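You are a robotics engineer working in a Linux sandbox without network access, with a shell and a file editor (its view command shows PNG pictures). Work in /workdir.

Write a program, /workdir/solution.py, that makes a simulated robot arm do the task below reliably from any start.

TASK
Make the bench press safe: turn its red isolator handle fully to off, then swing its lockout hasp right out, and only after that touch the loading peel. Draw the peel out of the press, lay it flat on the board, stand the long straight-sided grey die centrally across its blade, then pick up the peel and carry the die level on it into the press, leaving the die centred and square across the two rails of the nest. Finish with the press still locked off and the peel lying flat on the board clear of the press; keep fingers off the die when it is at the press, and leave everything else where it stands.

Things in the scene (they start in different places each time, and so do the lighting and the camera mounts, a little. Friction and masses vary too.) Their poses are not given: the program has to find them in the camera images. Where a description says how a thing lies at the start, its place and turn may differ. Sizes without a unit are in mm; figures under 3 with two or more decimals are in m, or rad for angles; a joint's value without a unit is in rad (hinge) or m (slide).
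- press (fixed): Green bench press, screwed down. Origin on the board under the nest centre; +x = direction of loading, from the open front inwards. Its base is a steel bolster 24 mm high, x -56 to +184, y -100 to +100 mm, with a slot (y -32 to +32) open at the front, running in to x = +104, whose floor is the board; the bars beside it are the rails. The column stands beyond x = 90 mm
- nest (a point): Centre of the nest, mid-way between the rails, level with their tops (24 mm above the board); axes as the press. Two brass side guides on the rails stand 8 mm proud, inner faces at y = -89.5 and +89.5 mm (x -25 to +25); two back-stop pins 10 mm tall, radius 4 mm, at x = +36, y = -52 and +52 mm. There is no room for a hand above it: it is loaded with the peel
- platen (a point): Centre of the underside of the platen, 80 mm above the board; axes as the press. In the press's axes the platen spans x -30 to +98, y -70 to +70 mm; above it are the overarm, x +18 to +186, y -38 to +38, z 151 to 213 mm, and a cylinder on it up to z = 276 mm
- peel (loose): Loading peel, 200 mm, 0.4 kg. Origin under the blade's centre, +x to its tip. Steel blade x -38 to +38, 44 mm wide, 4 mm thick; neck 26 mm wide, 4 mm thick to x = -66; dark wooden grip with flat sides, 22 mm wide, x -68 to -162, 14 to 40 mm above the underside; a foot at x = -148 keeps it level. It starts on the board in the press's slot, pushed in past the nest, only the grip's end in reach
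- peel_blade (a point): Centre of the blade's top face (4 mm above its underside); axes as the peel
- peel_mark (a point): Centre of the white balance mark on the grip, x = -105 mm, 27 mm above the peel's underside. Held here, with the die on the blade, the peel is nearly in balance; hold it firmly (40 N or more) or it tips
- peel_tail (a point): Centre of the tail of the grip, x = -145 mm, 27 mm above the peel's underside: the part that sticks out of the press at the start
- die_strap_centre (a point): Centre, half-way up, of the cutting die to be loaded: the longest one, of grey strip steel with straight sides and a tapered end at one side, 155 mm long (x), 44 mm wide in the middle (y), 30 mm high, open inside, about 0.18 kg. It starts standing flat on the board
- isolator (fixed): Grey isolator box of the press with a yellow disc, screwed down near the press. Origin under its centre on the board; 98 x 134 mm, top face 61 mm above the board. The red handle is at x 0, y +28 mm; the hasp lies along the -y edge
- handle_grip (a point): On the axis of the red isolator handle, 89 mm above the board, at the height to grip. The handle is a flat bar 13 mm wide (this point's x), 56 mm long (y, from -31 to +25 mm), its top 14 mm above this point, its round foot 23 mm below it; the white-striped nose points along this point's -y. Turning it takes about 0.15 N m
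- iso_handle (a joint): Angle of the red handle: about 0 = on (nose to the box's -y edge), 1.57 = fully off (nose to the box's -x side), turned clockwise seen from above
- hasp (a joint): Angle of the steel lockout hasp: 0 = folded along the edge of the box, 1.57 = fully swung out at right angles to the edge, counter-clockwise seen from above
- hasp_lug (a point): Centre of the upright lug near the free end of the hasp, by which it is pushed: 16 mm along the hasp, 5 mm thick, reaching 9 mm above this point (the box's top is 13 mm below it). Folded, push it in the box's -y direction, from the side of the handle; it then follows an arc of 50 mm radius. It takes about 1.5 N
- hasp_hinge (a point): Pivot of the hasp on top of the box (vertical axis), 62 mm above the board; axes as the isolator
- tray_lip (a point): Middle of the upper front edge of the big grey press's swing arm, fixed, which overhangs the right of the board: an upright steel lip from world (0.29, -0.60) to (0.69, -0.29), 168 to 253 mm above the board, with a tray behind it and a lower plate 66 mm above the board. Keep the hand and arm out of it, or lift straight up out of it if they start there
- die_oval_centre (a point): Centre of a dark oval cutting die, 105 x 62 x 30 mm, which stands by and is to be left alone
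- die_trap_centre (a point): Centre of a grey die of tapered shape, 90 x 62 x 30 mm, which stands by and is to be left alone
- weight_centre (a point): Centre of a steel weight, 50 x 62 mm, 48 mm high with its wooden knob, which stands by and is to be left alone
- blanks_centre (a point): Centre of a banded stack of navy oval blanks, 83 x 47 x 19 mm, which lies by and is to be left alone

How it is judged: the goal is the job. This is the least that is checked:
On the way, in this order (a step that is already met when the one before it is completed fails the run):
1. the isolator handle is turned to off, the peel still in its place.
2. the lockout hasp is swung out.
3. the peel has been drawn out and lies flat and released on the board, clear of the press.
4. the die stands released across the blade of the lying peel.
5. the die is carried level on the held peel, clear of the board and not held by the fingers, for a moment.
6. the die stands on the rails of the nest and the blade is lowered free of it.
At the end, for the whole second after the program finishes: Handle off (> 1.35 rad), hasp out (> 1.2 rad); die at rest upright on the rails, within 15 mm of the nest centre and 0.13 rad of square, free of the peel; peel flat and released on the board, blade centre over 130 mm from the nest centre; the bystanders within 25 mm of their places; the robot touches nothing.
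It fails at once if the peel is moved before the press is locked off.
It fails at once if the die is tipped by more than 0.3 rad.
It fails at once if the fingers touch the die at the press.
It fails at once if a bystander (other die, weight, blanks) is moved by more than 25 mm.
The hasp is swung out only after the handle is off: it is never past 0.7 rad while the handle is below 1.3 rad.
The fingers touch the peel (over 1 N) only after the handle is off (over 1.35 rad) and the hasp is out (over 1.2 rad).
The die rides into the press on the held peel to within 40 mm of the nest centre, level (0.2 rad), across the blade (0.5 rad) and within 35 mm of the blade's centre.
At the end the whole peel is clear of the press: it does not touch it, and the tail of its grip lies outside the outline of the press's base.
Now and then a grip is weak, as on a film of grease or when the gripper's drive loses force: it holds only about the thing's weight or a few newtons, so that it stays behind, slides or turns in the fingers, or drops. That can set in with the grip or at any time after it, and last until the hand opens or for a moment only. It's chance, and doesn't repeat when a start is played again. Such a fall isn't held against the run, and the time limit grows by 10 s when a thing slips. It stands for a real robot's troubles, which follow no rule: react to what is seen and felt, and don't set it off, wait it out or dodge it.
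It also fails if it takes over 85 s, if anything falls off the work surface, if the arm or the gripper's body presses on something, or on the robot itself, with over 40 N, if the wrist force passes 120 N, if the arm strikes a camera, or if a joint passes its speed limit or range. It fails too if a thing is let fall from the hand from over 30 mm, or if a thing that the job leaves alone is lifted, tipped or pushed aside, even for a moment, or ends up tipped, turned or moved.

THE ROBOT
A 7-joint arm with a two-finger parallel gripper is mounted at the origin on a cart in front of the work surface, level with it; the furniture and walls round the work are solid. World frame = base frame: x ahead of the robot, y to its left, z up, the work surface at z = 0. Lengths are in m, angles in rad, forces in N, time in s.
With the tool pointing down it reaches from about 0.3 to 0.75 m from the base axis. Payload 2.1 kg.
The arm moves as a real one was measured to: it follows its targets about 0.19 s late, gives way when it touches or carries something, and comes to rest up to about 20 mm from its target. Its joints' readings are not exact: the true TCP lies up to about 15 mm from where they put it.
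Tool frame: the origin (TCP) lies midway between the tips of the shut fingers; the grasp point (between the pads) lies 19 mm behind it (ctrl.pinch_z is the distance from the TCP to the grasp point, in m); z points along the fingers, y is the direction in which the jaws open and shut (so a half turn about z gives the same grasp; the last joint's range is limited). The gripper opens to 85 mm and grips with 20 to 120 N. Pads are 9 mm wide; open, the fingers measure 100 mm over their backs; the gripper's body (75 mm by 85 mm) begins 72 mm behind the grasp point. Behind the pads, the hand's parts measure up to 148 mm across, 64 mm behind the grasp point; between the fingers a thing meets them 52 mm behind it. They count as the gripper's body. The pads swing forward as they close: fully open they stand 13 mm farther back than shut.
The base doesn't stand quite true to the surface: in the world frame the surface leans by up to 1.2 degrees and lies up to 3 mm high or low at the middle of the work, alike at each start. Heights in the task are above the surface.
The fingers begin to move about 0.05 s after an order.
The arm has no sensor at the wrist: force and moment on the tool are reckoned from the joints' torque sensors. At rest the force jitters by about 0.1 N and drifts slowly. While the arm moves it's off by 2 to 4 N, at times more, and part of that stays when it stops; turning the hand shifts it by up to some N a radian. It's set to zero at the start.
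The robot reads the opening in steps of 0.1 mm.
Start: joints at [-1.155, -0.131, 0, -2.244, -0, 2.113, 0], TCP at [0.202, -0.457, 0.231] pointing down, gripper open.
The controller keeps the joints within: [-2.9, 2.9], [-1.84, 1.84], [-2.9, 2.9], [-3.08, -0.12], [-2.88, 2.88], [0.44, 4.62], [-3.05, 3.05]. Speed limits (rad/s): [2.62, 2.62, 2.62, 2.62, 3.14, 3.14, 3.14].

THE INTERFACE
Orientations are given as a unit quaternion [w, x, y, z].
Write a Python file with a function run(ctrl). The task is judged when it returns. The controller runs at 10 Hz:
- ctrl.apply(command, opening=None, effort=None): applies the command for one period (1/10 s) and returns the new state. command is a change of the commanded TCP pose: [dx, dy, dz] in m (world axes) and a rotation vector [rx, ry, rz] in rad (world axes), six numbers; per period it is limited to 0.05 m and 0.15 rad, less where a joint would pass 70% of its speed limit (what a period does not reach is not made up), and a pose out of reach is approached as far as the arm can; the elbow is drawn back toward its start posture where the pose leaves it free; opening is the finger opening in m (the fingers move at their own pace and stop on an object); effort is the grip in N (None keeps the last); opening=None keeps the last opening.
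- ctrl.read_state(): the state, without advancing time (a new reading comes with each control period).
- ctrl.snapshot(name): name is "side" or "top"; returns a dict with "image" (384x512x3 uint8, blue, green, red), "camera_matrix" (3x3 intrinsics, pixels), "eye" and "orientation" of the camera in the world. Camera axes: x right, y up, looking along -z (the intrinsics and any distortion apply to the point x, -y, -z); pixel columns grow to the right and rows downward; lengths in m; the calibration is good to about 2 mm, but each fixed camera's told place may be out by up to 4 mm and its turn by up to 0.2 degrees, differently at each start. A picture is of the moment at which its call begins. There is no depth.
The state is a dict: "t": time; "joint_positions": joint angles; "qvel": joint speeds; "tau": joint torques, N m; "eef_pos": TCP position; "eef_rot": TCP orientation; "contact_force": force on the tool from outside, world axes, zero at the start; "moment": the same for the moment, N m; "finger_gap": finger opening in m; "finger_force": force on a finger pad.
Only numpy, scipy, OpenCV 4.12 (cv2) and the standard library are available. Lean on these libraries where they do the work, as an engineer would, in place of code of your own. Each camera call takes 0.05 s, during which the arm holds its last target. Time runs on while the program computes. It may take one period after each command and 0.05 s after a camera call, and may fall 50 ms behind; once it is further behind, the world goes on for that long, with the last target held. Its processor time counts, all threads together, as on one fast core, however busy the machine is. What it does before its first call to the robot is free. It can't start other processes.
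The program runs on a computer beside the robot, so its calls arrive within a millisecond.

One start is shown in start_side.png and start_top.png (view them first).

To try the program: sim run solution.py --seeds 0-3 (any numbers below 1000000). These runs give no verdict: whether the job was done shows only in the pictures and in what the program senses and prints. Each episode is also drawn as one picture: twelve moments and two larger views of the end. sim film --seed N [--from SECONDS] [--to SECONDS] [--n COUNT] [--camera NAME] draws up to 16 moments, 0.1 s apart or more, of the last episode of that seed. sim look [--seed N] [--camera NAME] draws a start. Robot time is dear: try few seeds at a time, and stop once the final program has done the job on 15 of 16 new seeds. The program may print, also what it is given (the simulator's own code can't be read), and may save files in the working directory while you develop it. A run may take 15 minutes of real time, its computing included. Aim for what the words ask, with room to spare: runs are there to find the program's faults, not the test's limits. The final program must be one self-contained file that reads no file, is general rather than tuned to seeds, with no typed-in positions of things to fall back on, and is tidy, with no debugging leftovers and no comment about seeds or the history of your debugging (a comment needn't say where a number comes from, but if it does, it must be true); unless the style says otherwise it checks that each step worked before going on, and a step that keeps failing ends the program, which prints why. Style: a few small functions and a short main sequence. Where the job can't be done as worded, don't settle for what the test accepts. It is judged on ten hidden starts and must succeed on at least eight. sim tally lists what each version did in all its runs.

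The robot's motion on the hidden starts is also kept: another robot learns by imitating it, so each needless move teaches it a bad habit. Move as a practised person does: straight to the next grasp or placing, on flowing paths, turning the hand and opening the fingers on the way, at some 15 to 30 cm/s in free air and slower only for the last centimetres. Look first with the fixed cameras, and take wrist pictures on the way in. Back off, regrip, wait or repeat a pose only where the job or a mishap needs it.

View /workdir/start_side.png

View /workdir/start_top.png

```bash
cd /workdir; ls -la; sim --help; sim run --help; sim look --help; sim film --help; nproc; python3 -c "import matplotlib; print(matplotlib.__version__)"; python3 --version
```

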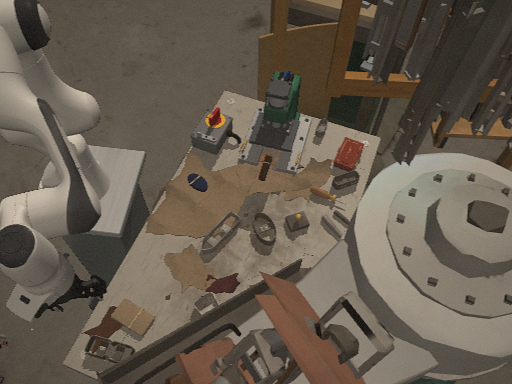

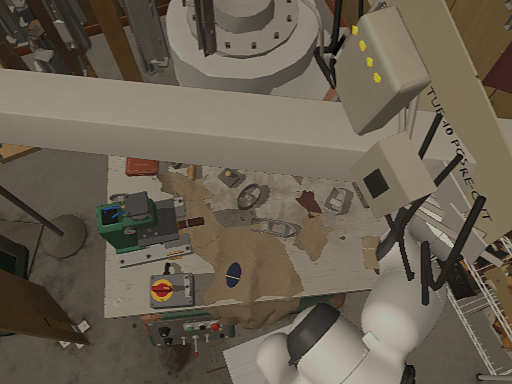

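```text
total 648
drwxr-xr-x  3 agent agent   4096 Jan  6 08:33 .
drwxr-xr-x 23 root  root    4096 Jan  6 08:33 ..
drwxr-xr-x  2 agent agent   4096 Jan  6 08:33 pics
-rw-r--r--  1 agent agent 340439 Jan  1  1970 start_side.png
-rw-r--r--  1 agent agent 304829 Jan  1  1970 start_top.png
usage: sim [-h] {run,look,film,tally} ...

positional arguments:
  {run,look,film,tally}

options:
  -h, --help            show this help message and exit
usage: sim run [-h] [--seeds SEEDS] [--film] program

positional arguments:
  program

options:
  -h, --help     show this help message and exit
  --seeds SEEDS
  --film
usage: sim look [-h] [--seed SEED] [--camera CAMERA]

options:
  -h, --help       show this help message and exit
  --seed SEED
  --camera CAMERA
usage: sim film [-h] [--seed SEED] [--from START] [--to STOP] [--n N]
                [--camera CAMERA]

options:
  -h, --help       show this help message and exit
  --seed SEED
  --from START
  --to STOP
  --n N
  --camera CAMERA
4
Python 3.13.15
Traceback (most recent call last):
  File "<string>", line 1, in <module>
    import matplotlib; print(matplotlib.__version__)
    ^^^^^^^^^^^^^^^^^
ModuleNotFoundError: No module named 'matplotlib'
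```

```bash
cd /workdir; python3 -c "
import cv2
a=cv2.imread('start_side.png');b=cv2.imread('start_top.png');print(a.shape)
cv2.imwrite('/tmp/a.png',cv2.resize(a[60:320,130:390],None,fx=4,fy=4,interpolation=cv2.INTER_CUBIC))
cv2.imwrite('/tmp/b.png',cv2.resize(b[140:340,80:380],None,fx=4,fy=4,interpolation=cv2.INTER_CUBIC))
"; sim look --seed 1; sim look --seed 2 --camera top; ls pics; sim tally; pip list 2>/dev/null
```

View /tmp/a.png

View /tmp/b.png

```text
(384, 512, 3)
picture: /workdir/pics/look_1.png
picture: /workdir/pics/look_2.png
look_1.png
look_2.png
no runs yet
```

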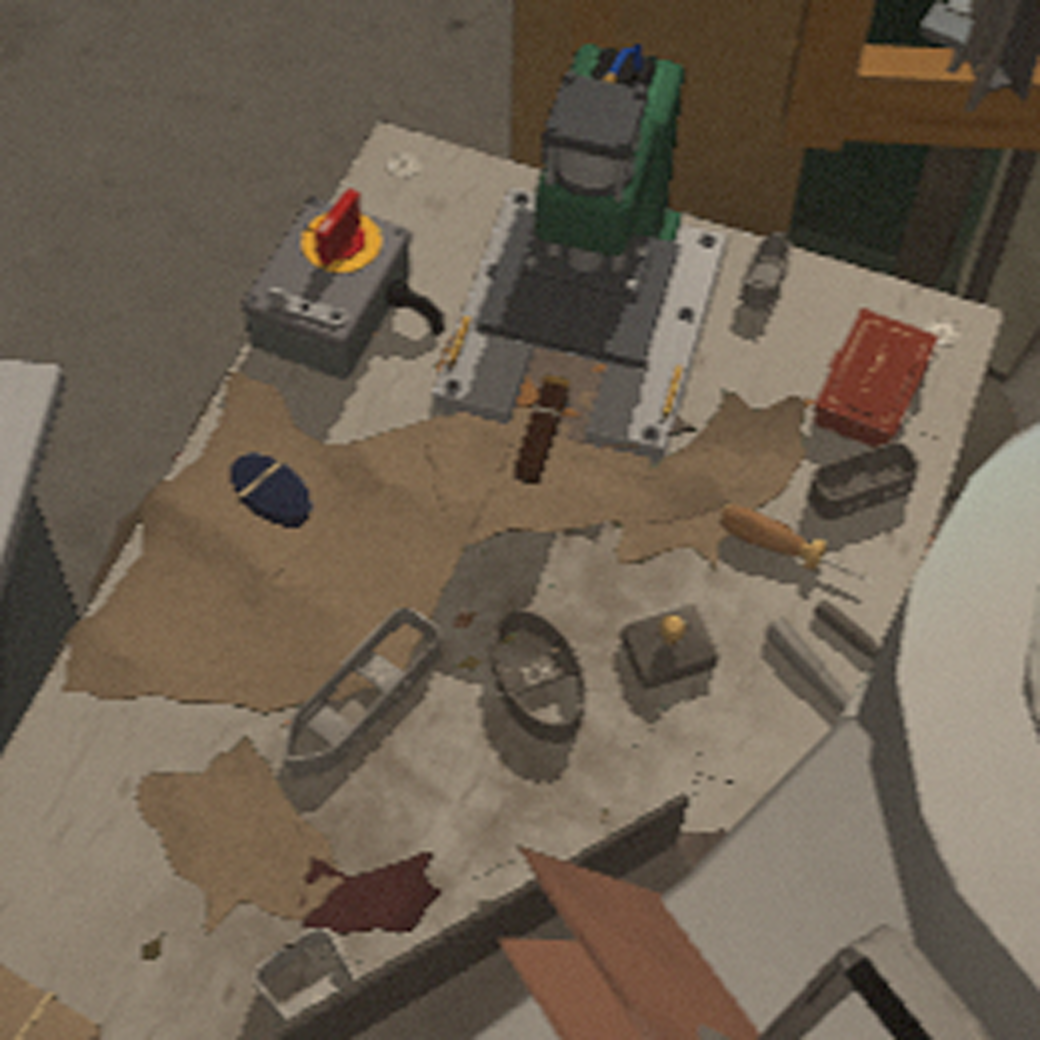

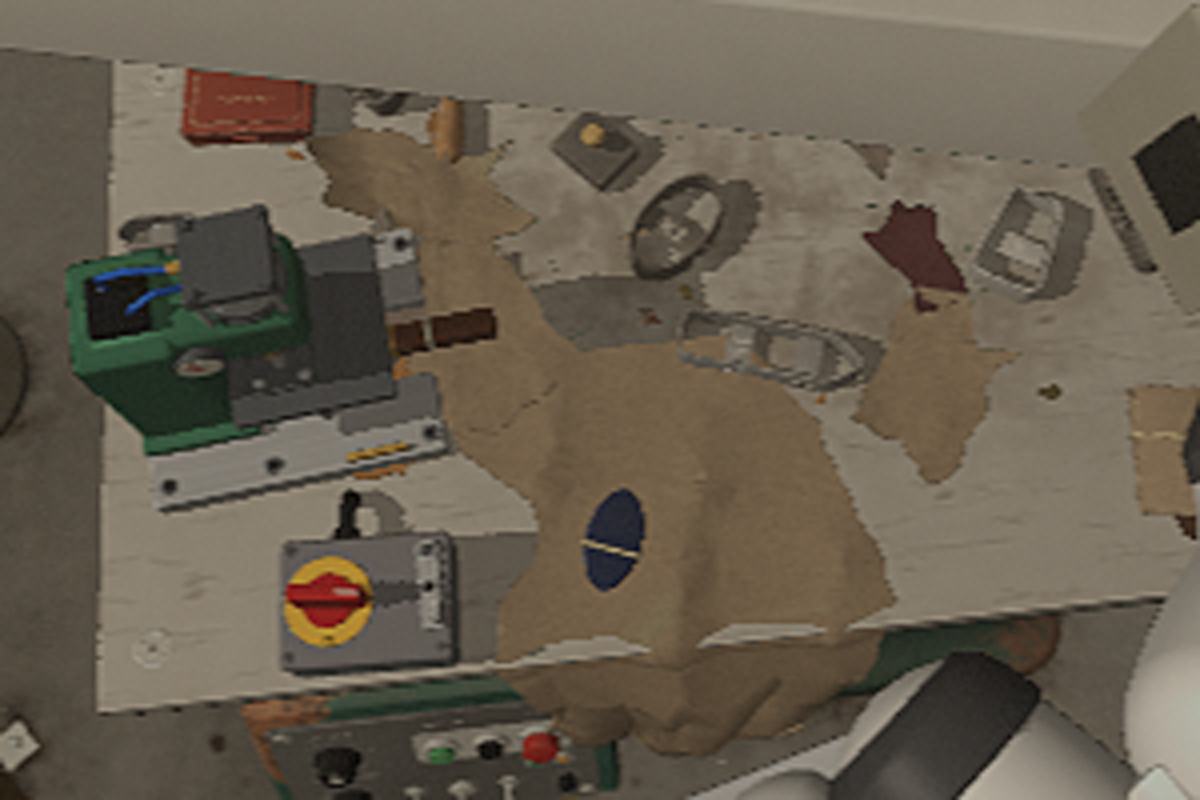

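View /workdir/pics/look_1.png

View /workdir/pics/look_2.png

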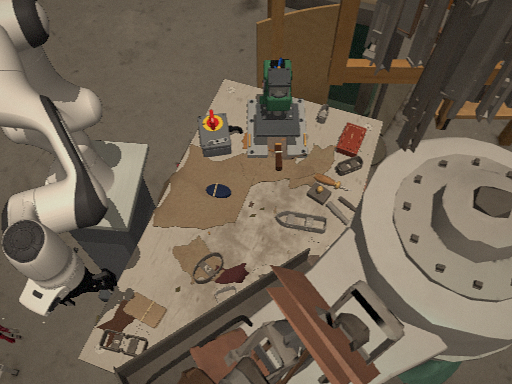

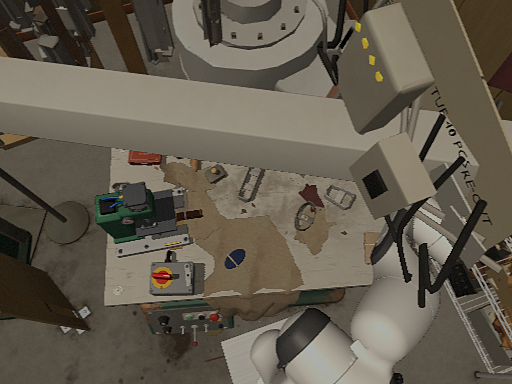

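```bash
cd /workdir; mkdir -p data dev; cat > dev/grab.py <<'E'
import pickle, time, os, numpy as np
def run(ctrl):
    print([a for a in dir(ctrl) if not a.startswith('_')], ctrl.pinch_z)
    s=ctrl.read_state()
    d={'state':s,'side':[ctrl.snapshot('side') for _ in range(2)],'top':[ctrl.snapshot('top') for _ in range(2)]}
    n=len(os.listdir('/workdir/data'))
    pickle.dump(d,open('/workdir/data/s%d.pkl'%n,'wb'))
    if n==0:
        print(s)
        for k in('side','top'): print({a:b for a,b in d[k][0].items() if a!='image'})
E
time sim run dev/grab.py --seeds 0; ls data
```

```text
seed 0: ran (1.5 s)
  peaks (forces smoothed over 0.04 s; joint_speed as a share of its limit): {'wrist_N': 0.08, 'joint_speed': 0.0}
  printed:
    ['IKError', 'apply', 'pinch_z', 'read_state', 'snapshot'] 0.0187
    {'t': 0.0, 'joint_positions': array([-1.15502040e+00, -1.22380963e-01,  3.93105291e-05, -2.24550130e+00,
           -2.79741490e-07,  2.11202417e+00,  3.89297447e-05]), 'qvel': array([-1.02428602e-03, -5.28404442e-05, -6.96935326e-04,  4.69868274e-04,
            3.56213514e-04,  1.95651588e-03, -1.84742078e-04]), 'tau': array([  0.21027402, -27.68601619,   0.20804421,  24.21121078,
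             0.68271233,   2.71067902,   0.10416159]), 'eef_pos': array([ 0.20123105, -0.45572668,  0.22608445]), 'eef_rot': array([-0.00302661,  0.83781169, -0.54593113, -0.00464979]), 'contact_force': array([0., 0., 0.]), 'moment': array([-0.0040353 , -0.00261018, -0.00606973]), 'finger_force': 0.0, 'finger_gap': 0.085384}
    {'camera_matrix': array([[470.23976068,   0.        , 257.92985776],
           [  0.        , 470.23976068, 192.55141645],
           [  0.        ,   0.        ,   1.        ]]), 'eye': array([ 0.6190685 , -0.75237877,  1.27966194]), 'orientation': array([0.96286837, 0.26834285, 0.01980131, 0.02201195])}
    {'camera_matrix': array([[429.30136968,   0.        , 245.98377275],
           [  0.        , 429.30136968, 184.49416203],
           [  0.        ,   0.        ,   1.        ]]), 'eye': array([0.10428735, 0.09348856, 1.38023777]), 'orientation': array([-0.58164363, -0.11294571,  0.15297967,  0.79090529])}
1 run
s0.pkl

real	0m8.018s
user	0m0.026s
sys	0m0.004s
```

```bash
cd /workdir; sed -i '/print(\[a/d' dev/grab.py; for i in $(seq 1 19); do sim run dev/grab.py --seeds $i | head -1; done; ls data; ls pics
```

```text
seed 1: ran (1.5 s)
seed 2: ran (1.5 s)
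seed 3: ran (1.5 s)
seed 4: ran (1.5 s)
seed 5: ran (1.5 s)
seed 6: ran (1.5 s)
seed 7: ran (1.5 s)
seed 8: ran (1.5 s)
seed 9: ran (1.5 s)
seed 10: ran (1.5 s)
seed 11: ran (1.5 s)
seed 12: ran (1.5 s)
seed 13: ran (1.5 s)
seed 14: ran (1.5 s)
seed 15: ran (1.5 s)
seed 16: ran (1.5 s)
seed 17: ran (1.5 s)
seed 18: ran (1.5 s)
seed 19: ran (1.5 s)
s0.pkl
s1.pkl
s10.pkl
s11.pkl
s12.pkl
s13.pkl
s14.pkl
s15.pkl
s16.pkl
s17.pkl
s18.pkl
s19.pkl
s2.pkl
s3.pkl
s4.pkl
s5.pkl
s6.pkl
s7.pkl
s8.pkl
s9.pkl
look_1.png
look_2.png
```

```bash
cd /workdir; cat > dev/util.py <<'E'
import pickle, numpy as np, cv2
from scipy.spatial.transform import Rotation as R
def load(i): return pickle.load(open('/workdir/data/s%d.pkl'%i,'rb'))
def rot(q): return R.from_quat(np.roll(q,-1)).as_matrix()
def proj(s,P):
    P=np.asarray(P,float)
    c=(P-s['eye'])@rot(s['orientation'])*[1,-1,-1]
    u=c@s['camera_matrix'].T
    return u[...,:2]/u[...,2:]
def back(s,uv,z):
    d=rot(s['orientation'])@(np.linalg.solve(s['camera_matrix'],[uv[0],uv[1],1])*[1,-1,-1])
    return s['eye']+d*(z-s['eye'][2])/d[2]
def ortho(s,z,x0,x1,y0,y1,res,img=None):
    # image: columns = -y, rows = -x
    X,Y=np.meshgrid(np.arange(x1,x0,-res),np.arange(y1,y0,-res),indexing='ij')
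    uv=proj(s,np.stack([X,Y,X*0+z],-1)).astype(np.float32)
    return cv2.remap(s['image'] if img is None else img,uv[...,0],uv[...,1],cv2.INTER_CUBIC)
E
cat > dev/v1.py <<'E'
from util import *
for k in range(2):
  ims=[]
  for i in range(k*10,k*10+10):
    d=load(i)
    a=ortho(d['top'][0],0,0.2,0.85,-0.45,0.6,0.0022); b=ortho(d['side'][0],0,0.2,0.85,-0.45,0.6,0.0022)
    ims.append(np.hstack([a,b]))
  cv2.imwrite('/tmp/o%d.png'%k,np.vstack([np.hstack(ims[j:j+2]) for j in range(0,10,2)]))
for i in range(20):
    d=load(i); print(i,d['top'][0]['eye'].round(3),d['side'][0]['eye'].round(3),d['top'][0]['camera_matrix'][[0,0,1],[0,2,2]].round(1), (d['top'][0]['image'].astype(float)-d['top'][1]['image']).std()/1.41, d['top'][0]['image'][180:300,110:370].mean((0,1)).round(), d['state']['eef_pos'].round(3))
E
cd dev; python3 v1.py
```

View /tmp/o0.png

View /tmp/o1.png

```text
0 [0.104 0.093 1.38 ] [ 0.619 -0.752  1.28 ] [429.3 246.  184.5] 1.3071246347386904 [ 84.  98. 108.] [ 0.201 -0.456  0.226]
1 [0.106 0.082 1.377] [ 0.637 -0.747  1.302] [429.3 246.  184.5] 1.380255609922815 [ 78.  96. 107.] [ 0.201 -0.456  0.226]
2 [0.091 0.075 1.404] [ 0.641 -0.754  1.297] [429.3 246.  184.5] 1.3680234844687804 [ 82.  98. 107.] [ 0.201 -0.456  0.226]
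3 [0.107 0.075 1.399] [ 0.619 -0.757  1.294] [429.3 246.  184.5] 1.3396827171373038 [ 86.  99. 108.] [ 0.201 -0.456  0.226]
4 [0.108 0.081 1.375] [ 0.626 -0.745  1.303] [429.3 246.  184.5] 1.381958149909919 [ 95. 109. 117.] [ 0.201 -0.456  0.226]
5 [0.082 0.081 1.404] [ 0.649 -0.757  1.287] [429.3 246.  184.5] 1.4952736760904781 [ 91. 106. 114.] [ 0.201 -0.456  0.226]
6 [0.091 0.062 1.404] [ 0.623 -0.759  1.302] [429.3 246.  184.5] 1.43252323466338 [ 84.  94. 102.] [ 0.201 -0.456  0.226]
7 [0.108 0.092 1.373] [ 0.621 -0.772  1.273] [429.3 246.  184.5] 1.521535707001811 [ 81.  93. 101.] [ 0.201 -0.456  0.226]
8 [0.081 0.088 1.394] [ 0.648 -0.743  1.295] [429.3 246.  184.5] 1.4116471834036928 [ 89. 106. 115.] [ 0.201 -0.456  0.226]
9 [0.079 0.075 1.4  ] [ 0.638 -0.773  1.287] [429.3 246.  184.5] 1.407949421335519 [ 92. 105. 113.] [ 0.201 -0.456  0.226]
10 [0.095 0.078 1.407] [ 0.634 -0.734  1.278] [429.3 246.  184.5] 1.28496338544484 [ 84. 100. 112.] [ 0.201 -0.456  0.226]
11 [0.084 0.08  1.375] [ 0.624 -0.755  1.282] [429.3 246.  184.5] 1.365471010572735 [ 78.  91. 100.] [ 0.201 -0.456  0.226]
12 [0.088 0.073 1.407] [ 0.643 -0.765  1.297] [429.3 246.  184.5] 1.4192063309145215 [ 92. 105. 113.] [ 0.201 -0.456  0.226]
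13 [0.106 0.066 1.382] [ 0.646 -0.77   1.282] [429.3 246.  184.5] 1.2576449822876585 [ 85.  99. 107.] [ 0.201 -0.456  0.226]
14 [0.082 0.075 1.374] [ 0.652 -0.738  1.283] [429.3 246.  184.5] 1.3376001273139742 [ 84. 100. 112.] [ 0.201 -0.456  0.226]
15 [0.084 0.066 1.373] [ 0.652 -0.77   1.296] [429.3 246.  184.5] 1.2874186570343293 [ 98. 113. 121.] [ 0.201 -0.456  0.226]
16 [0.081 0.076 1.405] [ 0.653 -0.761  1.296] [429.3 246.  184.5] 1.4065563595178152 [ 93. 108. 115.] [ 0.201 -0.456  0.226]
17 [0.104 0.088 1.372] [ 0.631 -0.773  1.297] [429.3 246.  184.5] 1.3918204888577463 [ 73.  91. 101.] [ 0.201 -0.456  0.226]
18 [0.076 0.069 1.401] [ 0.625 -0.756  1.312] [429.3 246.  184.5] 1.40827497763197 [ 77.  93. 103.] [ 0.201 -0.456  0.226]
19 [0.086 0.071 1.404] [ 0.626 -0.739  1.283] [429.3 246.  184.5] 1.4380307395060914 [ 80.  95. 104.] [ 0.201 -0.456  0.226]
```

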